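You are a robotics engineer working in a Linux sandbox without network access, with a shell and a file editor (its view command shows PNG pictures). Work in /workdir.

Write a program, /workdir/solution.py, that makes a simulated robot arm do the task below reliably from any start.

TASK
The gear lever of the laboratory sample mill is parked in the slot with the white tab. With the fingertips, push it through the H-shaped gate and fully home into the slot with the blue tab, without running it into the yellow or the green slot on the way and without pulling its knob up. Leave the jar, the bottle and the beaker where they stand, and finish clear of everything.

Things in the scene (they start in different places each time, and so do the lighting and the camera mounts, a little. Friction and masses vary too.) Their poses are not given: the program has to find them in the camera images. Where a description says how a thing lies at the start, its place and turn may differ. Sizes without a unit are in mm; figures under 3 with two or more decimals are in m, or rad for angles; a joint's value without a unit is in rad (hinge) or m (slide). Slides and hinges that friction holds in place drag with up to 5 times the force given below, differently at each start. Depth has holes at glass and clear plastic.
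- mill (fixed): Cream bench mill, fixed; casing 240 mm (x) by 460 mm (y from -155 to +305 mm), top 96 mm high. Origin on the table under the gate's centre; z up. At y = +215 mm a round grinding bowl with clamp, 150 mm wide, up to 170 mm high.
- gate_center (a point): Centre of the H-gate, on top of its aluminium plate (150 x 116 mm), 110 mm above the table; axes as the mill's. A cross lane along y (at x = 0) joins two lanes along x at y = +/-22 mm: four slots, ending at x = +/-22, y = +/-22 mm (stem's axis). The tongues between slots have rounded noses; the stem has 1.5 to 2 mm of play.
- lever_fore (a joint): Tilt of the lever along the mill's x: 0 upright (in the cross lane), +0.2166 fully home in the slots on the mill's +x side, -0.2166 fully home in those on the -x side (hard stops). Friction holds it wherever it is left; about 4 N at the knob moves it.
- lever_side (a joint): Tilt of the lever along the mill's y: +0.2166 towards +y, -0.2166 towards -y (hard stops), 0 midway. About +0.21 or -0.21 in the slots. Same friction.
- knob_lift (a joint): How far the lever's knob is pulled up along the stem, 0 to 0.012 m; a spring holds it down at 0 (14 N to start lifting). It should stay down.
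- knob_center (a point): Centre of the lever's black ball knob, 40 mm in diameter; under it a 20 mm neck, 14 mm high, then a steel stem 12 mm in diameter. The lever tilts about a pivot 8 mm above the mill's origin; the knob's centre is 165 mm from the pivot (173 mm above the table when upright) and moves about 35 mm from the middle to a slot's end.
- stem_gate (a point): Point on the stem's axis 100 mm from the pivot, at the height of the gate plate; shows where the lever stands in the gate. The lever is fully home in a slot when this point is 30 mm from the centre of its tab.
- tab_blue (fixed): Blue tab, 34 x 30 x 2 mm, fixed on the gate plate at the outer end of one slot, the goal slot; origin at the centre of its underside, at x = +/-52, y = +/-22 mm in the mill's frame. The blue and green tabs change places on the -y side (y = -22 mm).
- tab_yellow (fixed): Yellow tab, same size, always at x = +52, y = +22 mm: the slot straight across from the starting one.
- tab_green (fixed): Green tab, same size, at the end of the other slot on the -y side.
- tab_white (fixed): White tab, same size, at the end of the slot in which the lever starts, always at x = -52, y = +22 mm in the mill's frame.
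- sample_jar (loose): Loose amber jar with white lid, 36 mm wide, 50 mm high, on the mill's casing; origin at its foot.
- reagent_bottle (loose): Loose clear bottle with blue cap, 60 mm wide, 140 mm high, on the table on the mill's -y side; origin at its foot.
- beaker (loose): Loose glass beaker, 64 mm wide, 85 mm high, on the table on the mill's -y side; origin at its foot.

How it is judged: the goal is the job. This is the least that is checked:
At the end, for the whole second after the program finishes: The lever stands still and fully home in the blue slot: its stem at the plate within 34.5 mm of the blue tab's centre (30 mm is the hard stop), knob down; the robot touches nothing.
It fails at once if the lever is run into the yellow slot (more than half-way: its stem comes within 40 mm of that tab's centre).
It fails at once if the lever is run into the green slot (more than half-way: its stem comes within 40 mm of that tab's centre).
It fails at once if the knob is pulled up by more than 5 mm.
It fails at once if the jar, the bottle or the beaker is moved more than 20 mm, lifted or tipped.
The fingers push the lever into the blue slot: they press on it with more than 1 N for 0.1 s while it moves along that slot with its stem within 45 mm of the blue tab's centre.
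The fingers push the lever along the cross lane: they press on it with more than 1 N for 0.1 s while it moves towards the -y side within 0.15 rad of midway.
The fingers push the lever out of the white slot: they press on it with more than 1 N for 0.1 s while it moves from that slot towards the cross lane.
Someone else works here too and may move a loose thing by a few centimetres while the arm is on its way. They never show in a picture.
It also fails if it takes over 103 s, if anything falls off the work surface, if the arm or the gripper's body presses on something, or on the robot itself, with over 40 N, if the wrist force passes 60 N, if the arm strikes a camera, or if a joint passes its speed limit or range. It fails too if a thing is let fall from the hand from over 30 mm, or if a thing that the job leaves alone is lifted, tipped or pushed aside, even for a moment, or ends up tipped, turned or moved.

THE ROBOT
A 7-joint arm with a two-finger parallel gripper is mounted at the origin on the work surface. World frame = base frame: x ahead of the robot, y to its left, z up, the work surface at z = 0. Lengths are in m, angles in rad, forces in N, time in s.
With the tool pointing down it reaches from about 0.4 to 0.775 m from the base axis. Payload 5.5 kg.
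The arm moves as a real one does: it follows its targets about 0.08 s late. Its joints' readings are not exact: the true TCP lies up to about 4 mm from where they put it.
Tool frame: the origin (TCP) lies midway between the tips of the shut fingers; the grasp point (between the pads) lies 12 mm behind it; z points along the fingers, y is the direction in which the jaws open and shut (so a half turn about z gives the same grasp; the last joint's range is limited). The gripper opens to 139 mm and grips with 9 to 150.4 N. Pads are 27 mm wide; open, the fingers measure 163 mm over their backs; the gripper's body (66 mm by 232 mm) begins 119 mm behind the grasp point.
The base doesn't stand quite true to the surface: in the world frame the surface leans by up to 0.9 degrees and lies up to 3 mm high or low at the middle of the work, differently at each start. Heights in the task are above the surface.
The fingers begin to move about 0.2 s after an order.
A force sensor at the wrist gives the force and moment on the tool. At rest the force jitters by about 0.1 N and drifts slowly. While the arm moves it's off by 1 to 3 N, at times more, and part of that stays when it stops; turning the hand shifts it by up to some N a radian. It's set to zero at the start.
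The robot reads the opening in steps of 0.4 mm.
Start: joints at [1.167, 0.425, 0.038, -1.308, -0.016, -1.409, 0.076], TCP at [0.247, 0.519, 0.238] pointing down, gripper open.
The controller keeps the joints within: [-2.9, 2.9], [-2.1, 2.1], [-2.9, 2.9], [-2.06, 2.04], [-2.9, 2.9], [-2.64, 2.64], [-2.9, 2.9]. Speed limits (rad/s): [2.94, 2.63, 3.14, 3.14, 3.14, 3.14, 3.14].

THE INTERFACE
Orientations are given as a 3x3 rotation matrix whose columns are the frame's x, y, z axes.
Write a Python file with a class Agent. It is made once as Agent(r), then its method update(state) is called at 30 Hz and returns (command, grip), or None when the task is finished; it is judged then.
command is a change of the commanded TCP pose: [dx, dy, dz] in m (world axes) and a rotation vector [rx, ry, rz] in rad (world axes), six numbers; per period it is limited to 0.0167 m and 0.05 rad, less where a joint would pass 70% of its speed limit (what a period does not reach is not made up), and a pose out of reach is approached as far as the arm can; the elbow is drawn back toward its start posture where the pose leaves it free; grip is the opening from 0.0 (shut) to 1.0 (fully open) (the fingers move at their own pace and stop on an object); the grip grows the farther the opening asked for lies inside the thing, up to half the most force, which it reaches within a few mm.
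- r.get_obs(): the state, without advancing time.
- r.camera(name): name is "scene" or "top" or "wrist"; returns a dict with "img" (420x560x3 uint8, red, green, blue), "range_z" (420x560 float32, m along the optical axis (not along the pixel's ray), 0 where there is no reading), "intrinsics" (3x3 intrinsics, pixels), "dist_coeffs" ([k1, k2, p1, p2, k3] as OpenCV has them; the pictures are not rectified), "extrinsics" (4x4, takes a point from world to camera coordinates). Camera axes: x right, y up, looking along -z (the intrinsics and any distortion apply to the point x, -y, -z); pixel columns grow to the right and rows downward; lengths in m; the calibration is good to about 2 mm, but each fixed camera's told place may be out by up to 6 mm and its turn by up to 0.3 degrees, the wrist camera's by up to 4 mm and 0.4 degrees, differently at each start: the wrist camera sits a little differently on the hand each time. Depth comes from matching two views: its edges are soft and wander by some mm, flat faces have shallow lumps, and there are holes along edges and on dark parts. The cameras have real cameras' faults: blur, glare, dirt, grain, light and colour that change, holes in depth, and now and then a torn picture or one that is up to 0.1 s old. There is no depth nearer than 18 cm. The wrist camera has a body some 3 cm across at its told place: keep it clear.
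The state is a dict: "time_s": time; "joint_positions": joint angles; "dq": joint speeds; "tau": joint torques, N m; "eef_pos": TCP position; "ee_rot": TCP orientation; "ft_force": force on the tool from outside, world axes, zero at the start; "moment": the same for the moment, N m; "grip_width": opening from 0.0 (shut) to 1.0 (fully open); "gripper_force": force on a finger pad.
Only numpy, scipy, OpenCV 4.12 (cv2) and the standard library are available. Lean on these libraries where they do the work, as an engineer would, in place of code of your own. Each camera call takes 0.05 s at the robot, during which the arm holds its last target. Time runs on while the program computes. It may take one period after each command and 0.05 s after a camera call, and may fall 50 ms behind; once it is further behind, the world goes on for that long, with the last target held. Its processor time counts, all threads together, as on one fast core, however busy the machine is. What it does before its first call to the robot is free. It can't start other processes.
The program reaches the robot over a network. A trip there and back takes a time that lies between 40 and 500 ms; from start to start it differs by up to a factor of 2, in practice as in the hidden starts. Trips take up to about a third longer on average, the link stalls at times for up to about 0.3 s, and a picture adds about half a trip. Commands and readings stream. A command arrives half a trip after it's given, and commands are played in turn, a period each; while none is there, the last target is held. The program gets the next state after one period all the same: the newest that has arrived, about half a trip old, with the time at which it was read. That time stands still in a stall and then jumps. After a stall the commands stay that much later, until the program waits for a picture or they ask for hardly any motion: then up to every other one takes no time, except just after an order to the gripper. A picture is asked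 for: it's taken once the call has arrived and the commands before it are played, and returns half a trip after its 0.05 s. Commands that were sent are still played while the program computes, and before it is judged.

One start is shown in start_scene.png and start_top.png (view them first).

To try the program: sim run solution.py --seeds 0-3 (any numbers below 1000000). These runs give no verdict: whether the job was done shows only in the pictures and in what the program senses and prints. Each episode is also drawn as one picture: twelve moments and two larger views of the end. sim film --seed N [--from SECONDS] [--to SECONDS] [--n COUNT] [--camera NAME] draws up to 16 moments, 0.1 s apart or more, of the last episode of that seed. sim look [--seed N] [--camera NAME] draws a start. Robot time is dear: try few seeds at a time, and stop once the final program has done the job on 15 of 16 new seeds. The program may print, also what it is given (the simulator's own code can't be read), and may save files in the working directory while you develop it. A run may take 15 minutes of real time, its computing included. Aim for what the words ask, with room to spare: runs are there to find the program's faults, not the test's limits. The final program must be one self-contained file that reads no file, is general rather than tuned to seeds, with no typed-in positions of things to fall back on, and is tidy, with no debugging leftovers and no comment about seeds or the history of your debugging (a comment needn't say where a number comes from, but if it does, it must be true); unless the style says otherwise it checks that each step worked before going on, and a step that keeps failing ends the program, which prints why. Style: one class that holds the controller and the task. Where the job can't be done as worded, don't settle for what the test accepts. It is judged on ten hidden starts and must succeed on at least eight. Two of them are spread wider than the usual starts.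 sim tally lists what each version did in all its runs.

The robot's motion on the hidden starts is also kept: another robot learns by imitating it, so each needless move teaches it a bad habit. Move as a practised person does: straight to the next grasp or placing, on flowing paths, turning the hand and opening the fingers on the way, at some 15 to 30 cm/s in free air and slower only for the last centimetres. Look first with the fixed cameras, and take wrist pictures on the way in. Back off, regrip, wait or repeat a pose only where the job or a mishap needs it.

View /workdir/start_scene.png

View /workdir/start_top.png

```bash
cd /workdir; ls -la; sim --help; sim run --help; sim look --help; sim film --help; nproc; python3 -V
```

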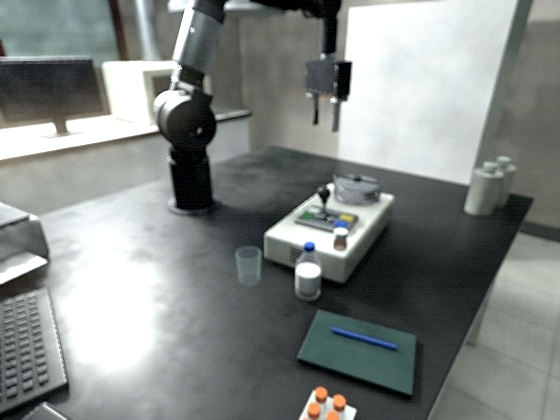

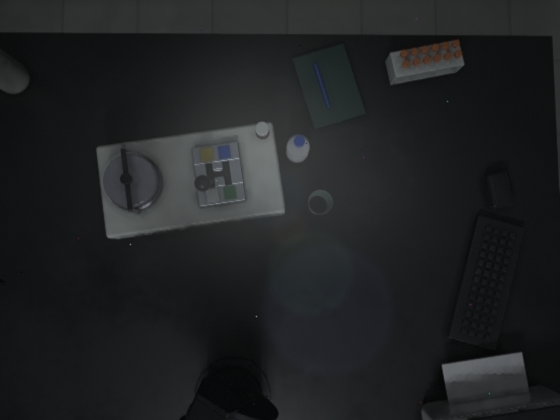

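```text
total 548
drwxr-xr-x  3 agent agent   4096 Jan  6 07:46 .
drwxr-xr-x 23 root  root    4096 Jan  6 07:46 ..
drwxr-xr-x  2 agent agent   4096 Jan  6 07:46 pics
-rw-r--r--  1 agent agent 348043 Jan  1  1970 start_scene.png
-rw-r--r--  1 agent agent 199270 Jan  1  1970 start_top.png
usage: sim [-h] {run,look,film,tally} ...

positional arguments:
  {run,look,film,tally}

options:
  -h, --help            show this help message and exit
usage: sim run [-h] [--seeds SEEDS] [--film] program

positional arguments:
  program

options:
  -h, --help     show this help message and exit
  --seeds SEEDS
  --film
usage: sim look [-h] [--seed SEED] [--camera CAMERA]

options:
  -h, --help       show this help message and exit
  --seed SEED
  --camera CAMERA
usage: sim film [-h] [--seed SEED] [--from START] [--to STOP] [--n N]
                [--camera CAMERA]

options:
  -h, --help       show this help message and exit
  --seed SEED
  --from START
  --to STOP
  --n N
  --camera CAMERA
4
Python 3.13.15
```

```bash
cd /workdir; mkdir -p data; cat > grab.py <<'E'
import numpy as np, pickle, os, time
class Agent:
    def __init__(s, r):
        s.r=r
    def update(s, st):
        d={'st':st}
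        for n in ('top','scene','wrist'):
            d[n]=s.r.camera(n); print(n, s.r.get_obs()['time_s'])
        k=len(os.listdir('data'))
        pickle.dump(d,open(f'data/g{k}.pkl','wb'))
        if k==0:
            print(st)
            for n in ('top','scene','wrist'): print(n,d[n]['intrinsics'],d[n]['dist_coeffs'],np.linalg.inv(d[n]['extrinsics']), d[n].keys())
        return None
E
sim run grab.py --seeds 0-7; ls data pics
```

```text
seed 0: ran (2.22 s)
  peaks (forces smoothed over 0.04 s; joint_speed as a share of its limit): {'wrist_N': 0.03, 'joint_speed': 0.0}
  printed:
    top 0.2
    scene 0.5083
    wrist 0.825
seed 1: ran (2.62 s)
  peaks (forces smoothed over 0.04 s; joint_speed as a share of its limit): {'wrist_N': 0.04, 'joint_speed': 0.0}
  printed:
    top 0.2917
    scene 0.75
    wrist 1.2
seed 2: ran (2.33 s)
  peaks (forces smoothed over 0.04 s; joint_speed as a share of its limit): {'wrist_N': 0.04, 'joint_speed': 0.0}
  printed:
    top 0.2667
    scene 0.6
    wrist 0.925
    {'time_s': 0.0, 'joint_positions': array([ 1.16660919,  0.42478672,  0.03767796, -1.30898055, -0.01553738,
           -1.40879151,  0.07640144]), 'dq': array([ 0.00066956,  0.00042721,  0.00077988, -0.00102351,  0.00034091,
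            0.00036785,  0.00025123]), 'tau': array([ 3.23765305e-02, -7.34778438e+01, -3.22603541e+00,  2.57321698e+01,
           -1.86145111e+00, -5.58028098e-02, -2.84086567e-03]), 'eef_pos': array([0.24664805, 0.51903741, 0.23822247]), 'ee_rot': array([[ 4.29319737e-01,  9.03152470e-01, -4.24103081e-04],
           [ 9.03152304e-01, -4.29319924e-01, -5.65209715e-04],
           [-6.92546452e-04, -1.40373989e-04, -9.99999750e-01]]), 'ft_force': array([0., 0., 0.]), 'moment': array([ 0.00060138,  0.00313741, -0.00170875]), 'gripper_force': 0.0, 'grip_width': 1.0003604902667629}
    top [[464.2925   0.     279.5   ]
     [  0.     464.2925 209.5   ]
     [  0.       0.       1.    ]] [0. 0. 0. 0. 0.] [[ 0.01449977  0.99387731 -0.10953378  0.38110051]
     [-0.99976737  0.01616004  0.01428513 -0.11133241]
     [ 0.01596773  0.10930116  0.99388042  1.28011237]
     [ 0.          0.          0.          1.        ]] dict_keys(['img', 'range_z', 'intrinsics', 'dist_coeffs', 'extrinsics'])
    scene [[358.575    0.     277.1375]
     [  0.     358.575  215.0125]
     [  0.       0.       1.    ]] [0.05 0.   0.   0.   0.  ] [[ 0.76356272 -0.30067867  0.57145806  1.05413989]
     [ 0.64559546  0.37377784 -0.66595543 -0.76678441]
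     [-0.01335976  0.87742946  0.47951961  0.56776863]
     [ 0.          0.          0.          1.        ]] dict_keys(['img', 'range_z', 'intrinsics', 'dist_coeffs', 'extrinsics'])
    wrist [[237.405   0.    289.335]
     [  0.    253.4   200.96 ]
     [  0.      0.      1.   ]] [0. 0. 0. 0. 0.] [[ 9.03410995e-01  4.20122589e-01  8.57063864e-02  2.87196963e-01]
     [-4.28775404e-01  8.85400968e-01  1.79490331e-01  5.78037659e-01]
     [-4.76575061e-04 -1.98902329e-01  9.80019202e-01  4.79581429e-01]
     [ 0.00000000e+00  0.00000000e+00  0.00000000e+00  1.00000000e+00]] dict_keys(['img', 'range_z', 'intrinsics', 'dist_coeffs', 'extrinsics'])
seed 3: ran (2.72 s)
  peaks (forces smoothed over 0.04 s; joint_speed as a share of its limit): {'wrist_N': 0.09, 'joint_speed': 0.0}
  printed:
    top 0.3167
    scene 0.7833
    wrist 1.2833
seed 4: ran (2.52 s)
  peaks (forces smoothed over 0.04 s; joint_speed as a share of its limit): {'wrist_N': 0.07, 'joint_speed': 0.0}
  printed:
    top 0.3167
    scene 0.6667
    wrist 1.0917
seed 5: ran (2.58 s)
  peaks (forces smoothed over 0.04 s; joint_speed as a share of its limit): {'wrist_N': 0.04, 'joint_speed': 0.0}
  printed:
    top 0.45
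    scene 0.8083
    wrist 1.1917
seed 6: ran (2.71 s)
  peaks (forces smoothed over 0.04 s; joint_speed as a share of its limit): {'wrist_N': 0.05, 'joint_speed': 0.0}
  printed:
    top 0.2917
    scene 0.7
    wrist 1.2917
seed 7: ran (2.65 s)
  peaks (forces smoothed over 0.04 s; joint_speed as a share of its limit): {'wrist_N': 0.03, 'joint_speed': 0.0}
  printed:
    top 0.3083
    scene 0.775
    wrist 1.1833
8 run
data:
g0.pkl
g1.pkl
g2.pkl
g3.pkl
g4.pkl
g5.pkl
g6.pkl
g7.pkl

pics:
```

```bash
cd /workdir; cat > v.py <<'E'
import pickle,cv2,numpy as np
D=[pickle.load(open(f'data/g{k}.pkl','rb')) for k in range(8)]
for n in ('top','scene','wrist'):
    ims=[d[n]['img'][...,::-1] for d in D]
    ims.append(np.zeros_like(ims[0]))
    cv2.imwrite(f'pics/all_{n}.png',np.vstack([np.hstack(ims[i*3:i*3+3]) for i in range(3)]))
for d in D:
    print(np.linalg.inv(d['top']['extrinsics'])[:3,3],d['top']['intrinsics'][0,0],np.linalg.inv(d['scene']['extrinsics'])[:3,3])
    T=np.eye(4);T[:3,:3]=d['st']['ee_rot'];T[:3,3]=d['st']['eef_pos']
    print((np.linalg.inv(T)@np.linalg.inv(d['wrist']['extrinsics'])).round(4)[:3].ravel(), d['st']['eef_pos'])
E
python3 v.py
```

View /workdir/pics/all_top.png

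View /workdir/pics/all_scene.png

View /workdir/pics/all_wrist.png

```text
[ 0.38110051 -0.11133241  1.28011237] 464.2925 [ 1.05413989 -0.76678441  0.56776863]
[ 6.000e-04  9.802e-01  1.982e-01  7.050e-02  1.000e+00 -7.000e-04
  2.000e-04  1.130e-02  3.000e-04  1.982e-01 -9.802e-01 -2.414e-01] [0.24664805 0.51903741 0.23822247]
[ 0.39088193 -0.13603     1.25710766] 464.2925 [ 1.03649822 -0.77190942  0.58495493]
[ 6.000e-04  9.802e-01  1.982e-01  7.050e-02  1.000e+00 -7.000e-04
  2.000e-04  1.120e-02  3.000e-04  1.982e-01 -9.802e-01 -2.414e-01] [0.24674848 0.51928724 0.23811606]
[ 0.37845575 -0.12033049  1.27777702] 464.2925 [ 1.04629808 -0.77877296  0.57791096]
[ 6.000e-04  9.802e-01  1.982e-01  7.050e-02  1.000e+00 -7.000e-04
  2.000e-04  1.120e-02  3.000e-04  1.982e-01 -9.802e-01 -2.414e-01] [0.24664132 0.51897557 0.23786774]
[ 0.38890836 -0.11391197  1.27691463] 464.2925 [ 1.04591281 -0.78796845  0.54315892]
[ 6.000e-04  9.802e-01  1.982e-01  7.050e-02  1.000e+00 -7.000e-04
  2.000e-04  1.120e-02  3.000e-04  1.982e-01 -9.802e-01 -2.414e-01] [0.24661574 0.51898149 0.23786748]
[ 0.38335466 -0.11943949  1.26587819] 464.2925 [ 1.04282813 -0.7865386   0.56413373]
[ 6.000e-04  9.802e-01  1.982e-01  7.050e-02  1.000e+00 -7.000e-04
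  2.000e-04  1.130e-02  3.000e-04  1.982e-01 -9.802e-01 -2.414e-01] [0.24661957 0.51897829 0.23786518]
[ 0.42375573 -0.13243198  1.27229104] 464.2925 [ 1.04418975 -0.77431078  0.57531408]
[ 6.000e-04  9.802e-01  1.982e-01  7.050e-02  1.000e+00 -7.000e-04
  2.000e-04  1.120e-02  3.000e-04  1.982e-01 -9.802e-01 -2.414e-01] [0.24662488 0.51898348 0.23787203]
[ 0.38540058 -0.12467355  1.28303042] 464.2925 [ 1.05751476 -0.74968078  0.57430979]
[ 6.000e-04  9.802e-01  1.982e-01  7.050e-02  1.000e+00 -7.000e-04
  2.000e-04  1.130e-02  3.000e-04  1.982e-01 -9.802e-01 -2.414e-01] [0.24674341 0.51929364 0.23811867]
[ 0.36099383 -0.13973387  1.25988332] 464.2925 [ 1.02673265 -0.7908575   0.54579379]
[ 6.000e-04  9.802e-01  1.982e-01  7.050e-02  1.000e+00 -7.000e-04
  2.000e-04  1.120e-02  3.000e-04  1.982e-01 -9.802e-01 -2.414e-01] [0.24663249 0.5189717  0.23786055]
```

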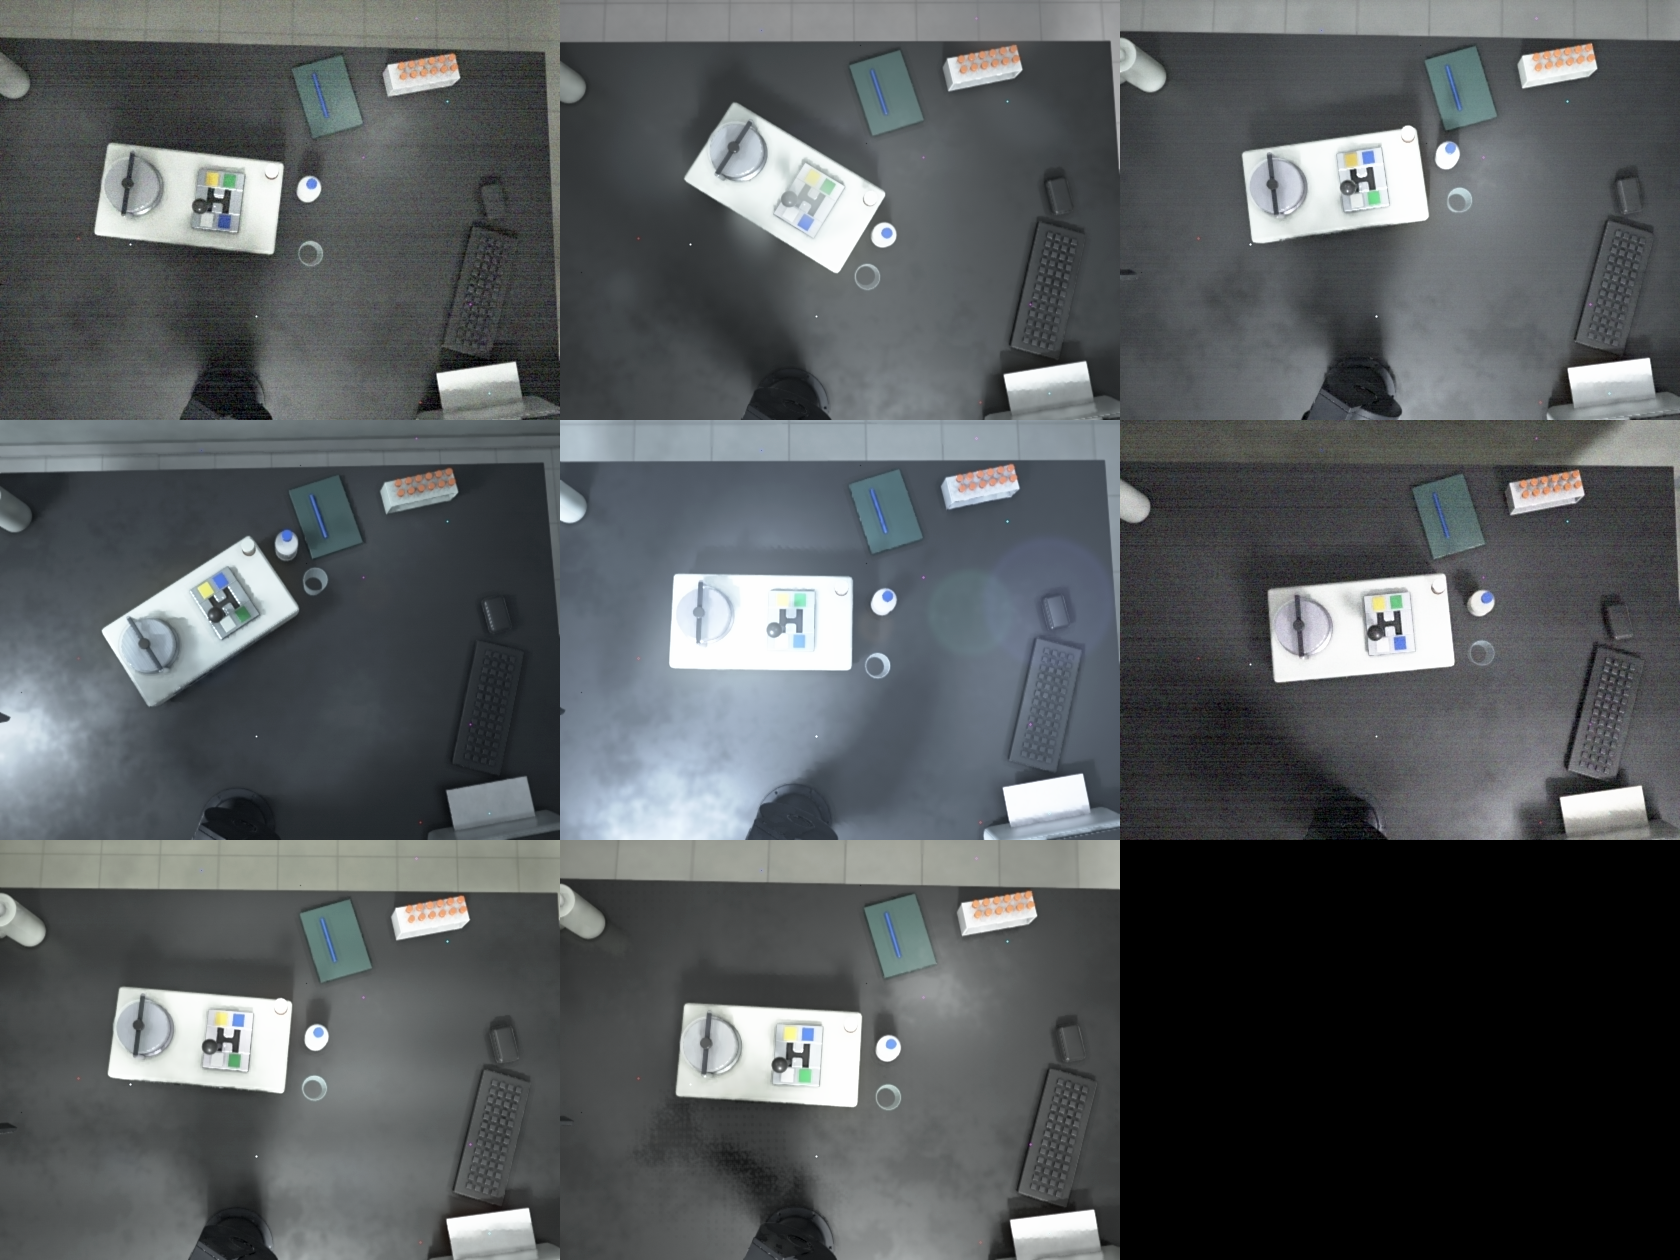

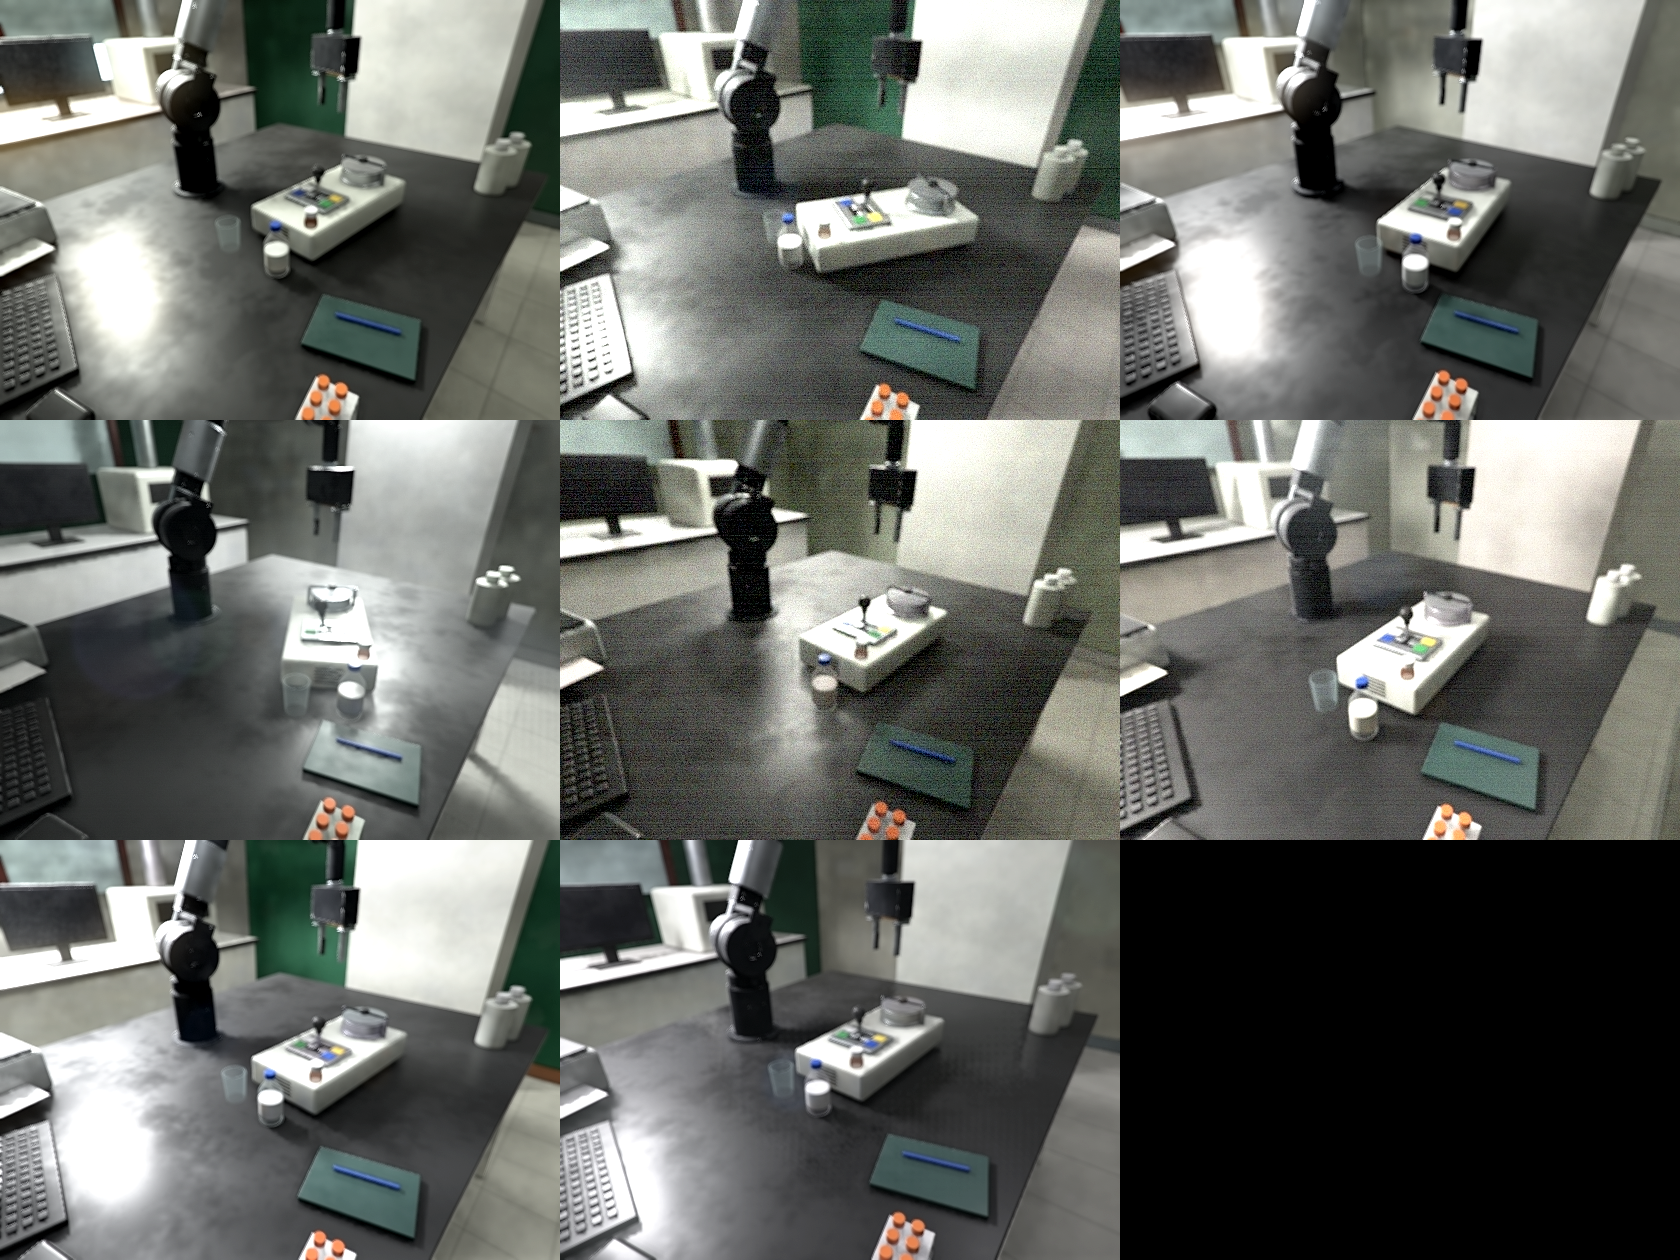

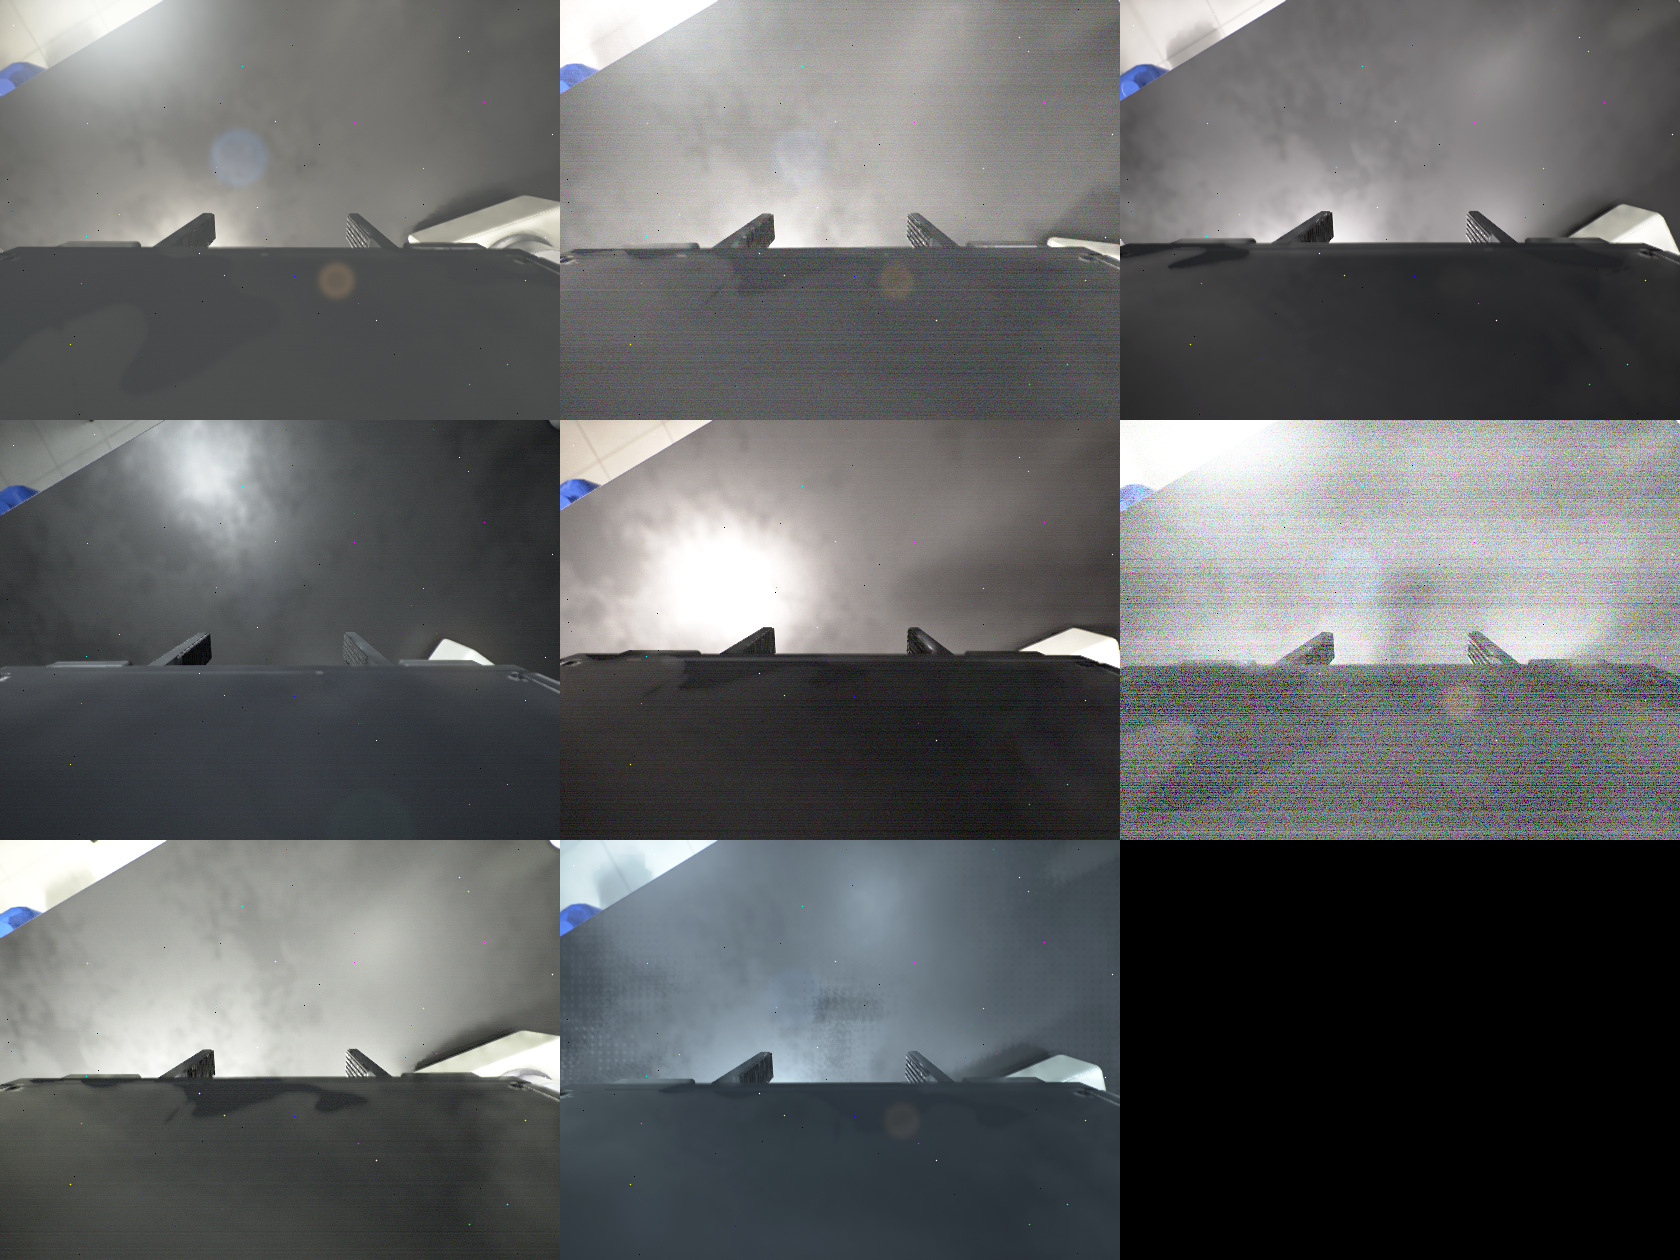

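```bash
cd /workdir; cat > v2.py <<'E'
import pickle,cv2,numpy as np
D=[pickle.load(open(f'data/g{k}.pkl','rb')) for k in range(8)]
def proj(c,P):
    q=P@c['extrinsics'][:3,:3].T+c['extrinsics'][:3,3]; q=q*[1,-1,-1]
    K=c['intrinsics'];return q[...,:2]/q[...,2:]*[K[0,0],K[1,1]]+K[:2,2]
def cloud(c):
    K=c['intrinsics'];v,u=np.mgrid[:420,:560];z=c['range_z']
    q=np.dstack([(u-K[0,2])/K[0,0]*z,-(v-K[1,2])/K[1,1]*z,-z]);T=np.linalg.inv(c['extrinsics'])
    return q@T[:3,:3].T+T[:3,3]
o=[];o2=[]
for d in D:
    c=d['top'];i,j=np.mgrid[:400,:400]
    P=np.dstack([0.78-i*.001,0.25-j*.001,0*i+.112]);uv=proj(c,P).astype('f4')
    o.append(cv2.remap(c['img'],uv,None,cv2.INTER_CUBIC)[...,::-1])
    Z=cloud(c)[...,2];z=cv2.applyColorMap(np.clip((Z-.07)/.13*255,0,255).astype('u1'),cv2.COLORMAP_TURBO);z[c['range_z']==0]=0
    o2.append(cv2.remap(z,uv,None,cv2.INTER_NEAREST))
cv2.imwrite('pics/r.png',np.vstack([np.hstack(o[:4]),np.hstack(o2[:4]),np.hstack(o[4:]),np.hstack(o2[4:])]))
E
python3 v2.py
```

View /workdir/pics/r.png

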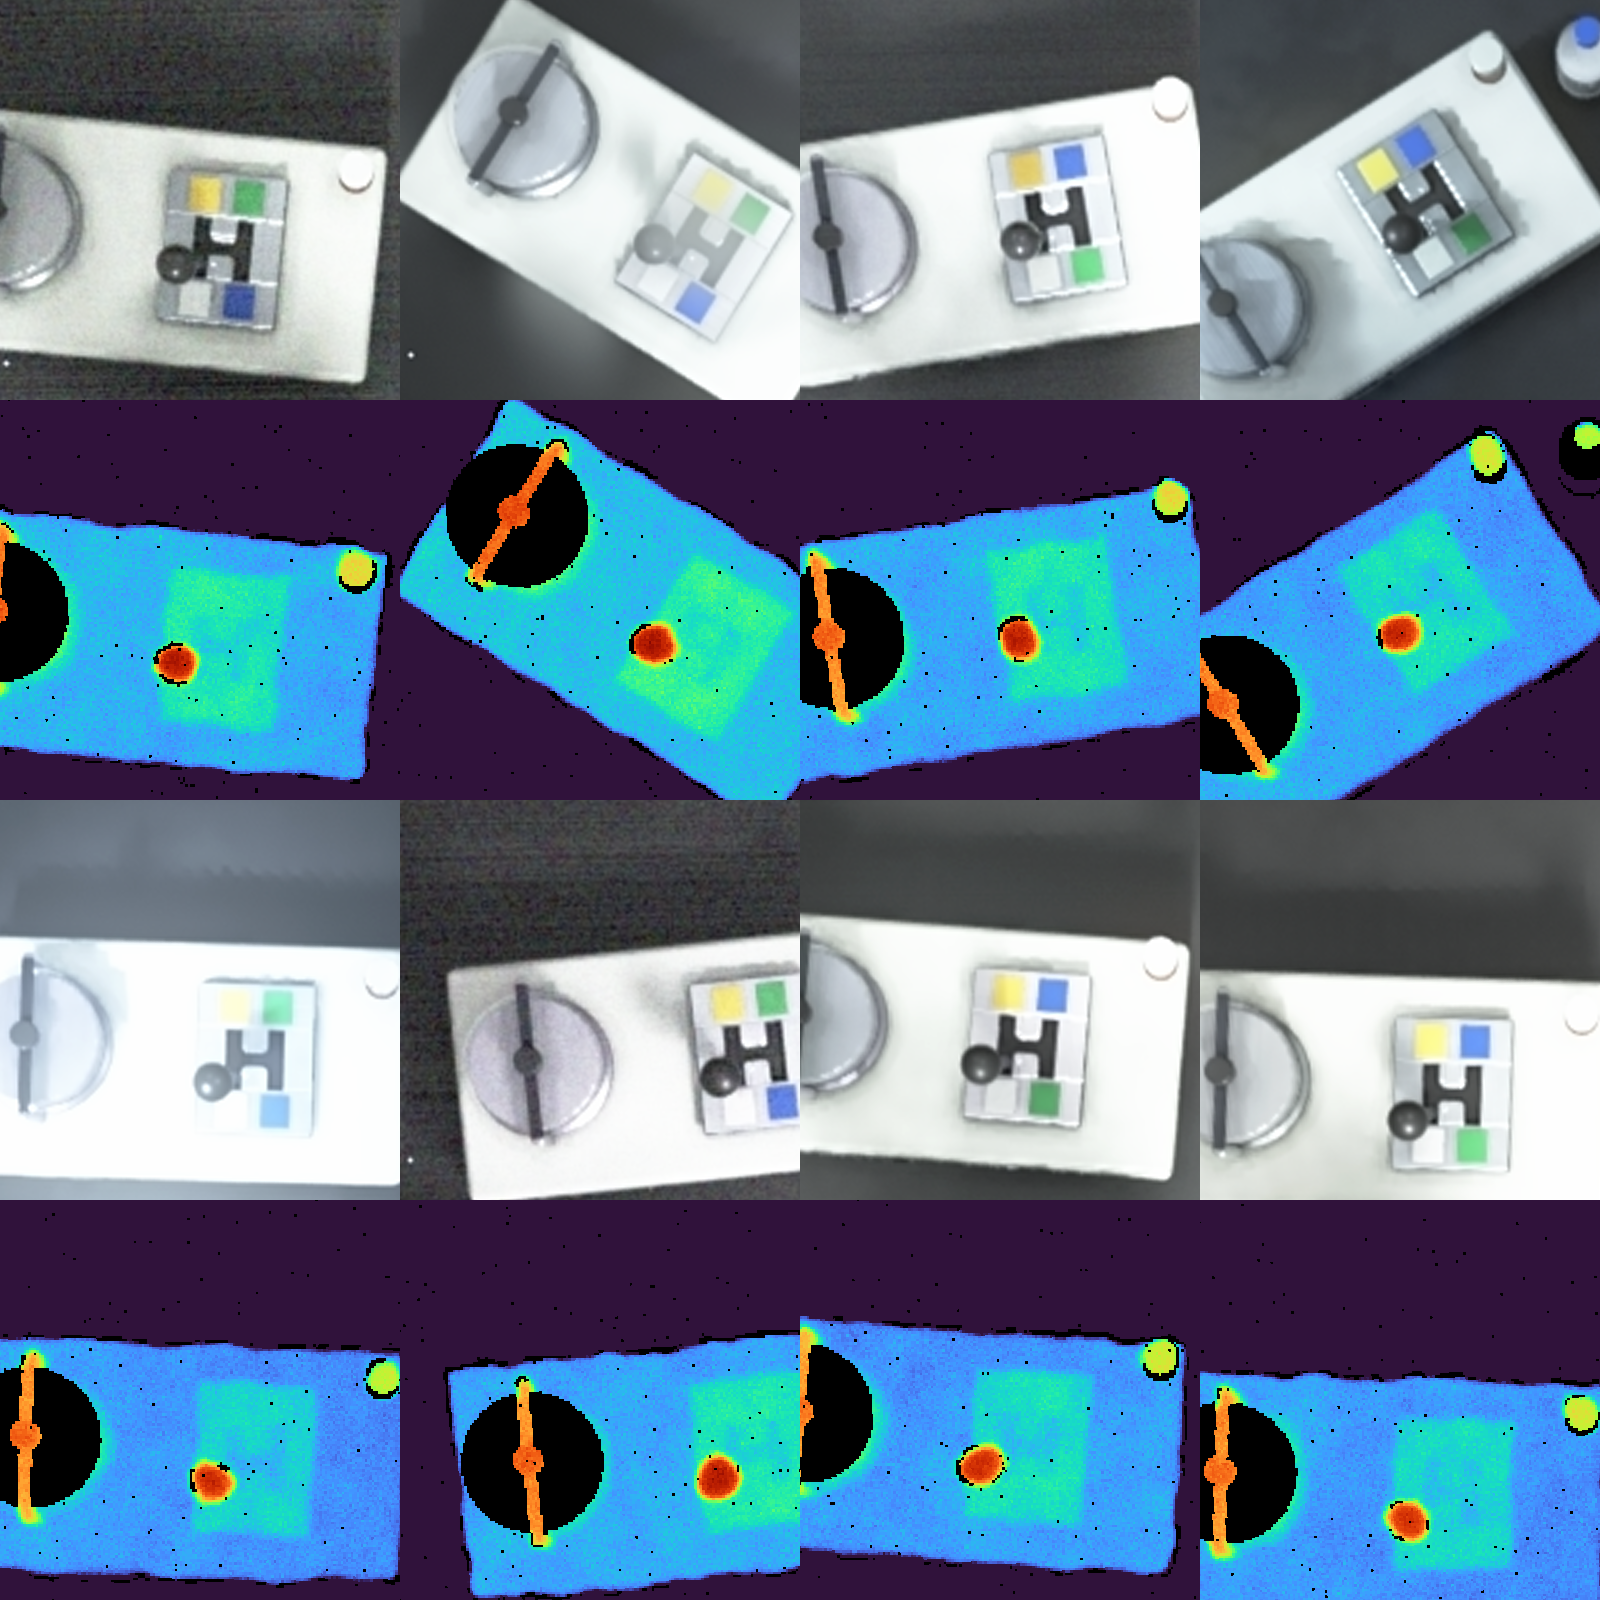

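```bash
cd /workdir; cat > probe.py <<'E'
import numpy as np, pickle, os, cv2
from scipy.spatial.transform import Rotation as Rot
def cloud(c):
    K=c['intrinsics'];v,u=np.mgrid[:420,:560];z=c['range_z']
    q=np.dstack([(u-K[0,2])/K[0,0]*z,-(v-K[1,2])/K[1,1]*z,-z]);T=np.linalg.inv(c['extrinsics'])
    return q@T[:3,:3].T+T[:3,3]
def coarse(c):
    P=cloud(c);m=((P[...,2]>.08)&(P[...,2]<.125)&(c['range_z']>0)).astype('u1')
    m=cv2.morphologyEx(m,cv2.MORPH_OPEN,np.ones((3,3)))
    n,l,s,_=cv2.connectedComponentsWithStats(m)
    k=1+s[1:,4].argmax();p=P[l==k]
    (cx,cy),(w,h),a=cv2.minAreaRect(p[:,:2].astype('f4'));a=np.radians(a)
    if w>h:a+=np.pi/2
    a=(a+np.pi/2)%np.pi-np.pi/2
    print(w,h,a)
    return np.array([cx+.075*np.sin(a),cy-.075*np.cos(a),0]),a
class Agent:
    def __init__(s, r):
        s.r=r;s.g=s.run();s.log=[];s.grip=1.;s.pics=[]
    def update(s, st):
        s.st=st
        c=next(s.g,None)
        if c is None:
            pickle.dump((s.log,s.pics,s.o,s.a),open(f'data/p{s.o[0]:.3f}.pkl','wb'));return None
        s.log.append((st,s.p.copy()))
        return c,s.grip
    def go(s,p,T,R=None,lin=False):
        p0=s.p.copy();n=int(T*30);rv=np.zeros(3) if R is None else Rot.from_matrix(R@s.R.T).as_rotvec();u0=0
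        for i in range(1,n+1):
            t=i/n;u=t if lin else t*t*(3-2*t);q=p0+(p-p0)*u;d=q-s.p;s.p=q
            yield np.r_[d,rv*(u-u0)];u0=u
        if R is not None:s.R=R
    def pic(s):
        yield from s.go(s.p,.2)
        s.pics.append((s.r.camera('wrist'),s.r.get_obs(),len(s.log)))
    def run(s):
        s.p=s.st['eef_pos'].copy();s.R=s.st['ee_rot']
        s.o,s.a=coarse(s.r.camera('top'));M=Rot.from_euler('z',s.a).as_matrix();W=lambda *p:s.o+M@p
        s.grip=0
        yield from s.go(W(-.085,.035,.24),3,M@np.diag([1,-1,-1.]))
        yield from s.pic()
        yield from s.go(W(-.085,.035,.20),.7)
        yield from s.pic()
        yield from s.go(W(-.085,.035,.155),.7)
        yield from s.pic()
        yield from s.go(W(-.034,.035,.160),2.5,lin=True)
        yield from s.pic()
        yield from s.go(W(-.045,.035,.160),.5)
        yield from s.go(W(-.045,.075,.160),.7)
        yield from s.go(W(0,.085,.160),.7)
        yield from s.pic()
        yield from s.go(W(0,.085,.23),.7)
        yield from s.go(W(-.04,.0,.23),.7)
        yield from s.pic()
E
sim run probe.py --seeds 0-1; ls data pics
```

```text
seed 0: ran (14.82 s)
  peaks (forces smoothed over 0.04 s; joint_speed as a share of its limit): {'wrist_N': 14.65, 'joint_speed': 0.16}
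  printed:
    0.4647218883037567 0.24192146956920624 -0.5520125073215452
seed 1: ran (15.83 s)
  peaks (forces smoothed over 0.04 s; joint_speed as a share of its limit): {'wrist_N': 8.39, 'joint_speed': 0.17}
  printed:
    0.24186907708644867 0.458452969789505 0.561930918169327
seed 0 drawn, picture: /workdir/pics/film_10_0.png
seed 1 drawn, picture: /workdir/pics/film_10_1.png
2 run
data:
g0.pkl
g1.pkl
g2.pkl
g3.pkl
g4.pkl
g5.pkl
g6.pkl
g7.pkl
p0.535.pkl
p0.578.pkl

pics:
all_scene.png
all_top.png
all_wrist.png
film_10_0.png
film_10_1.png
r.png
```

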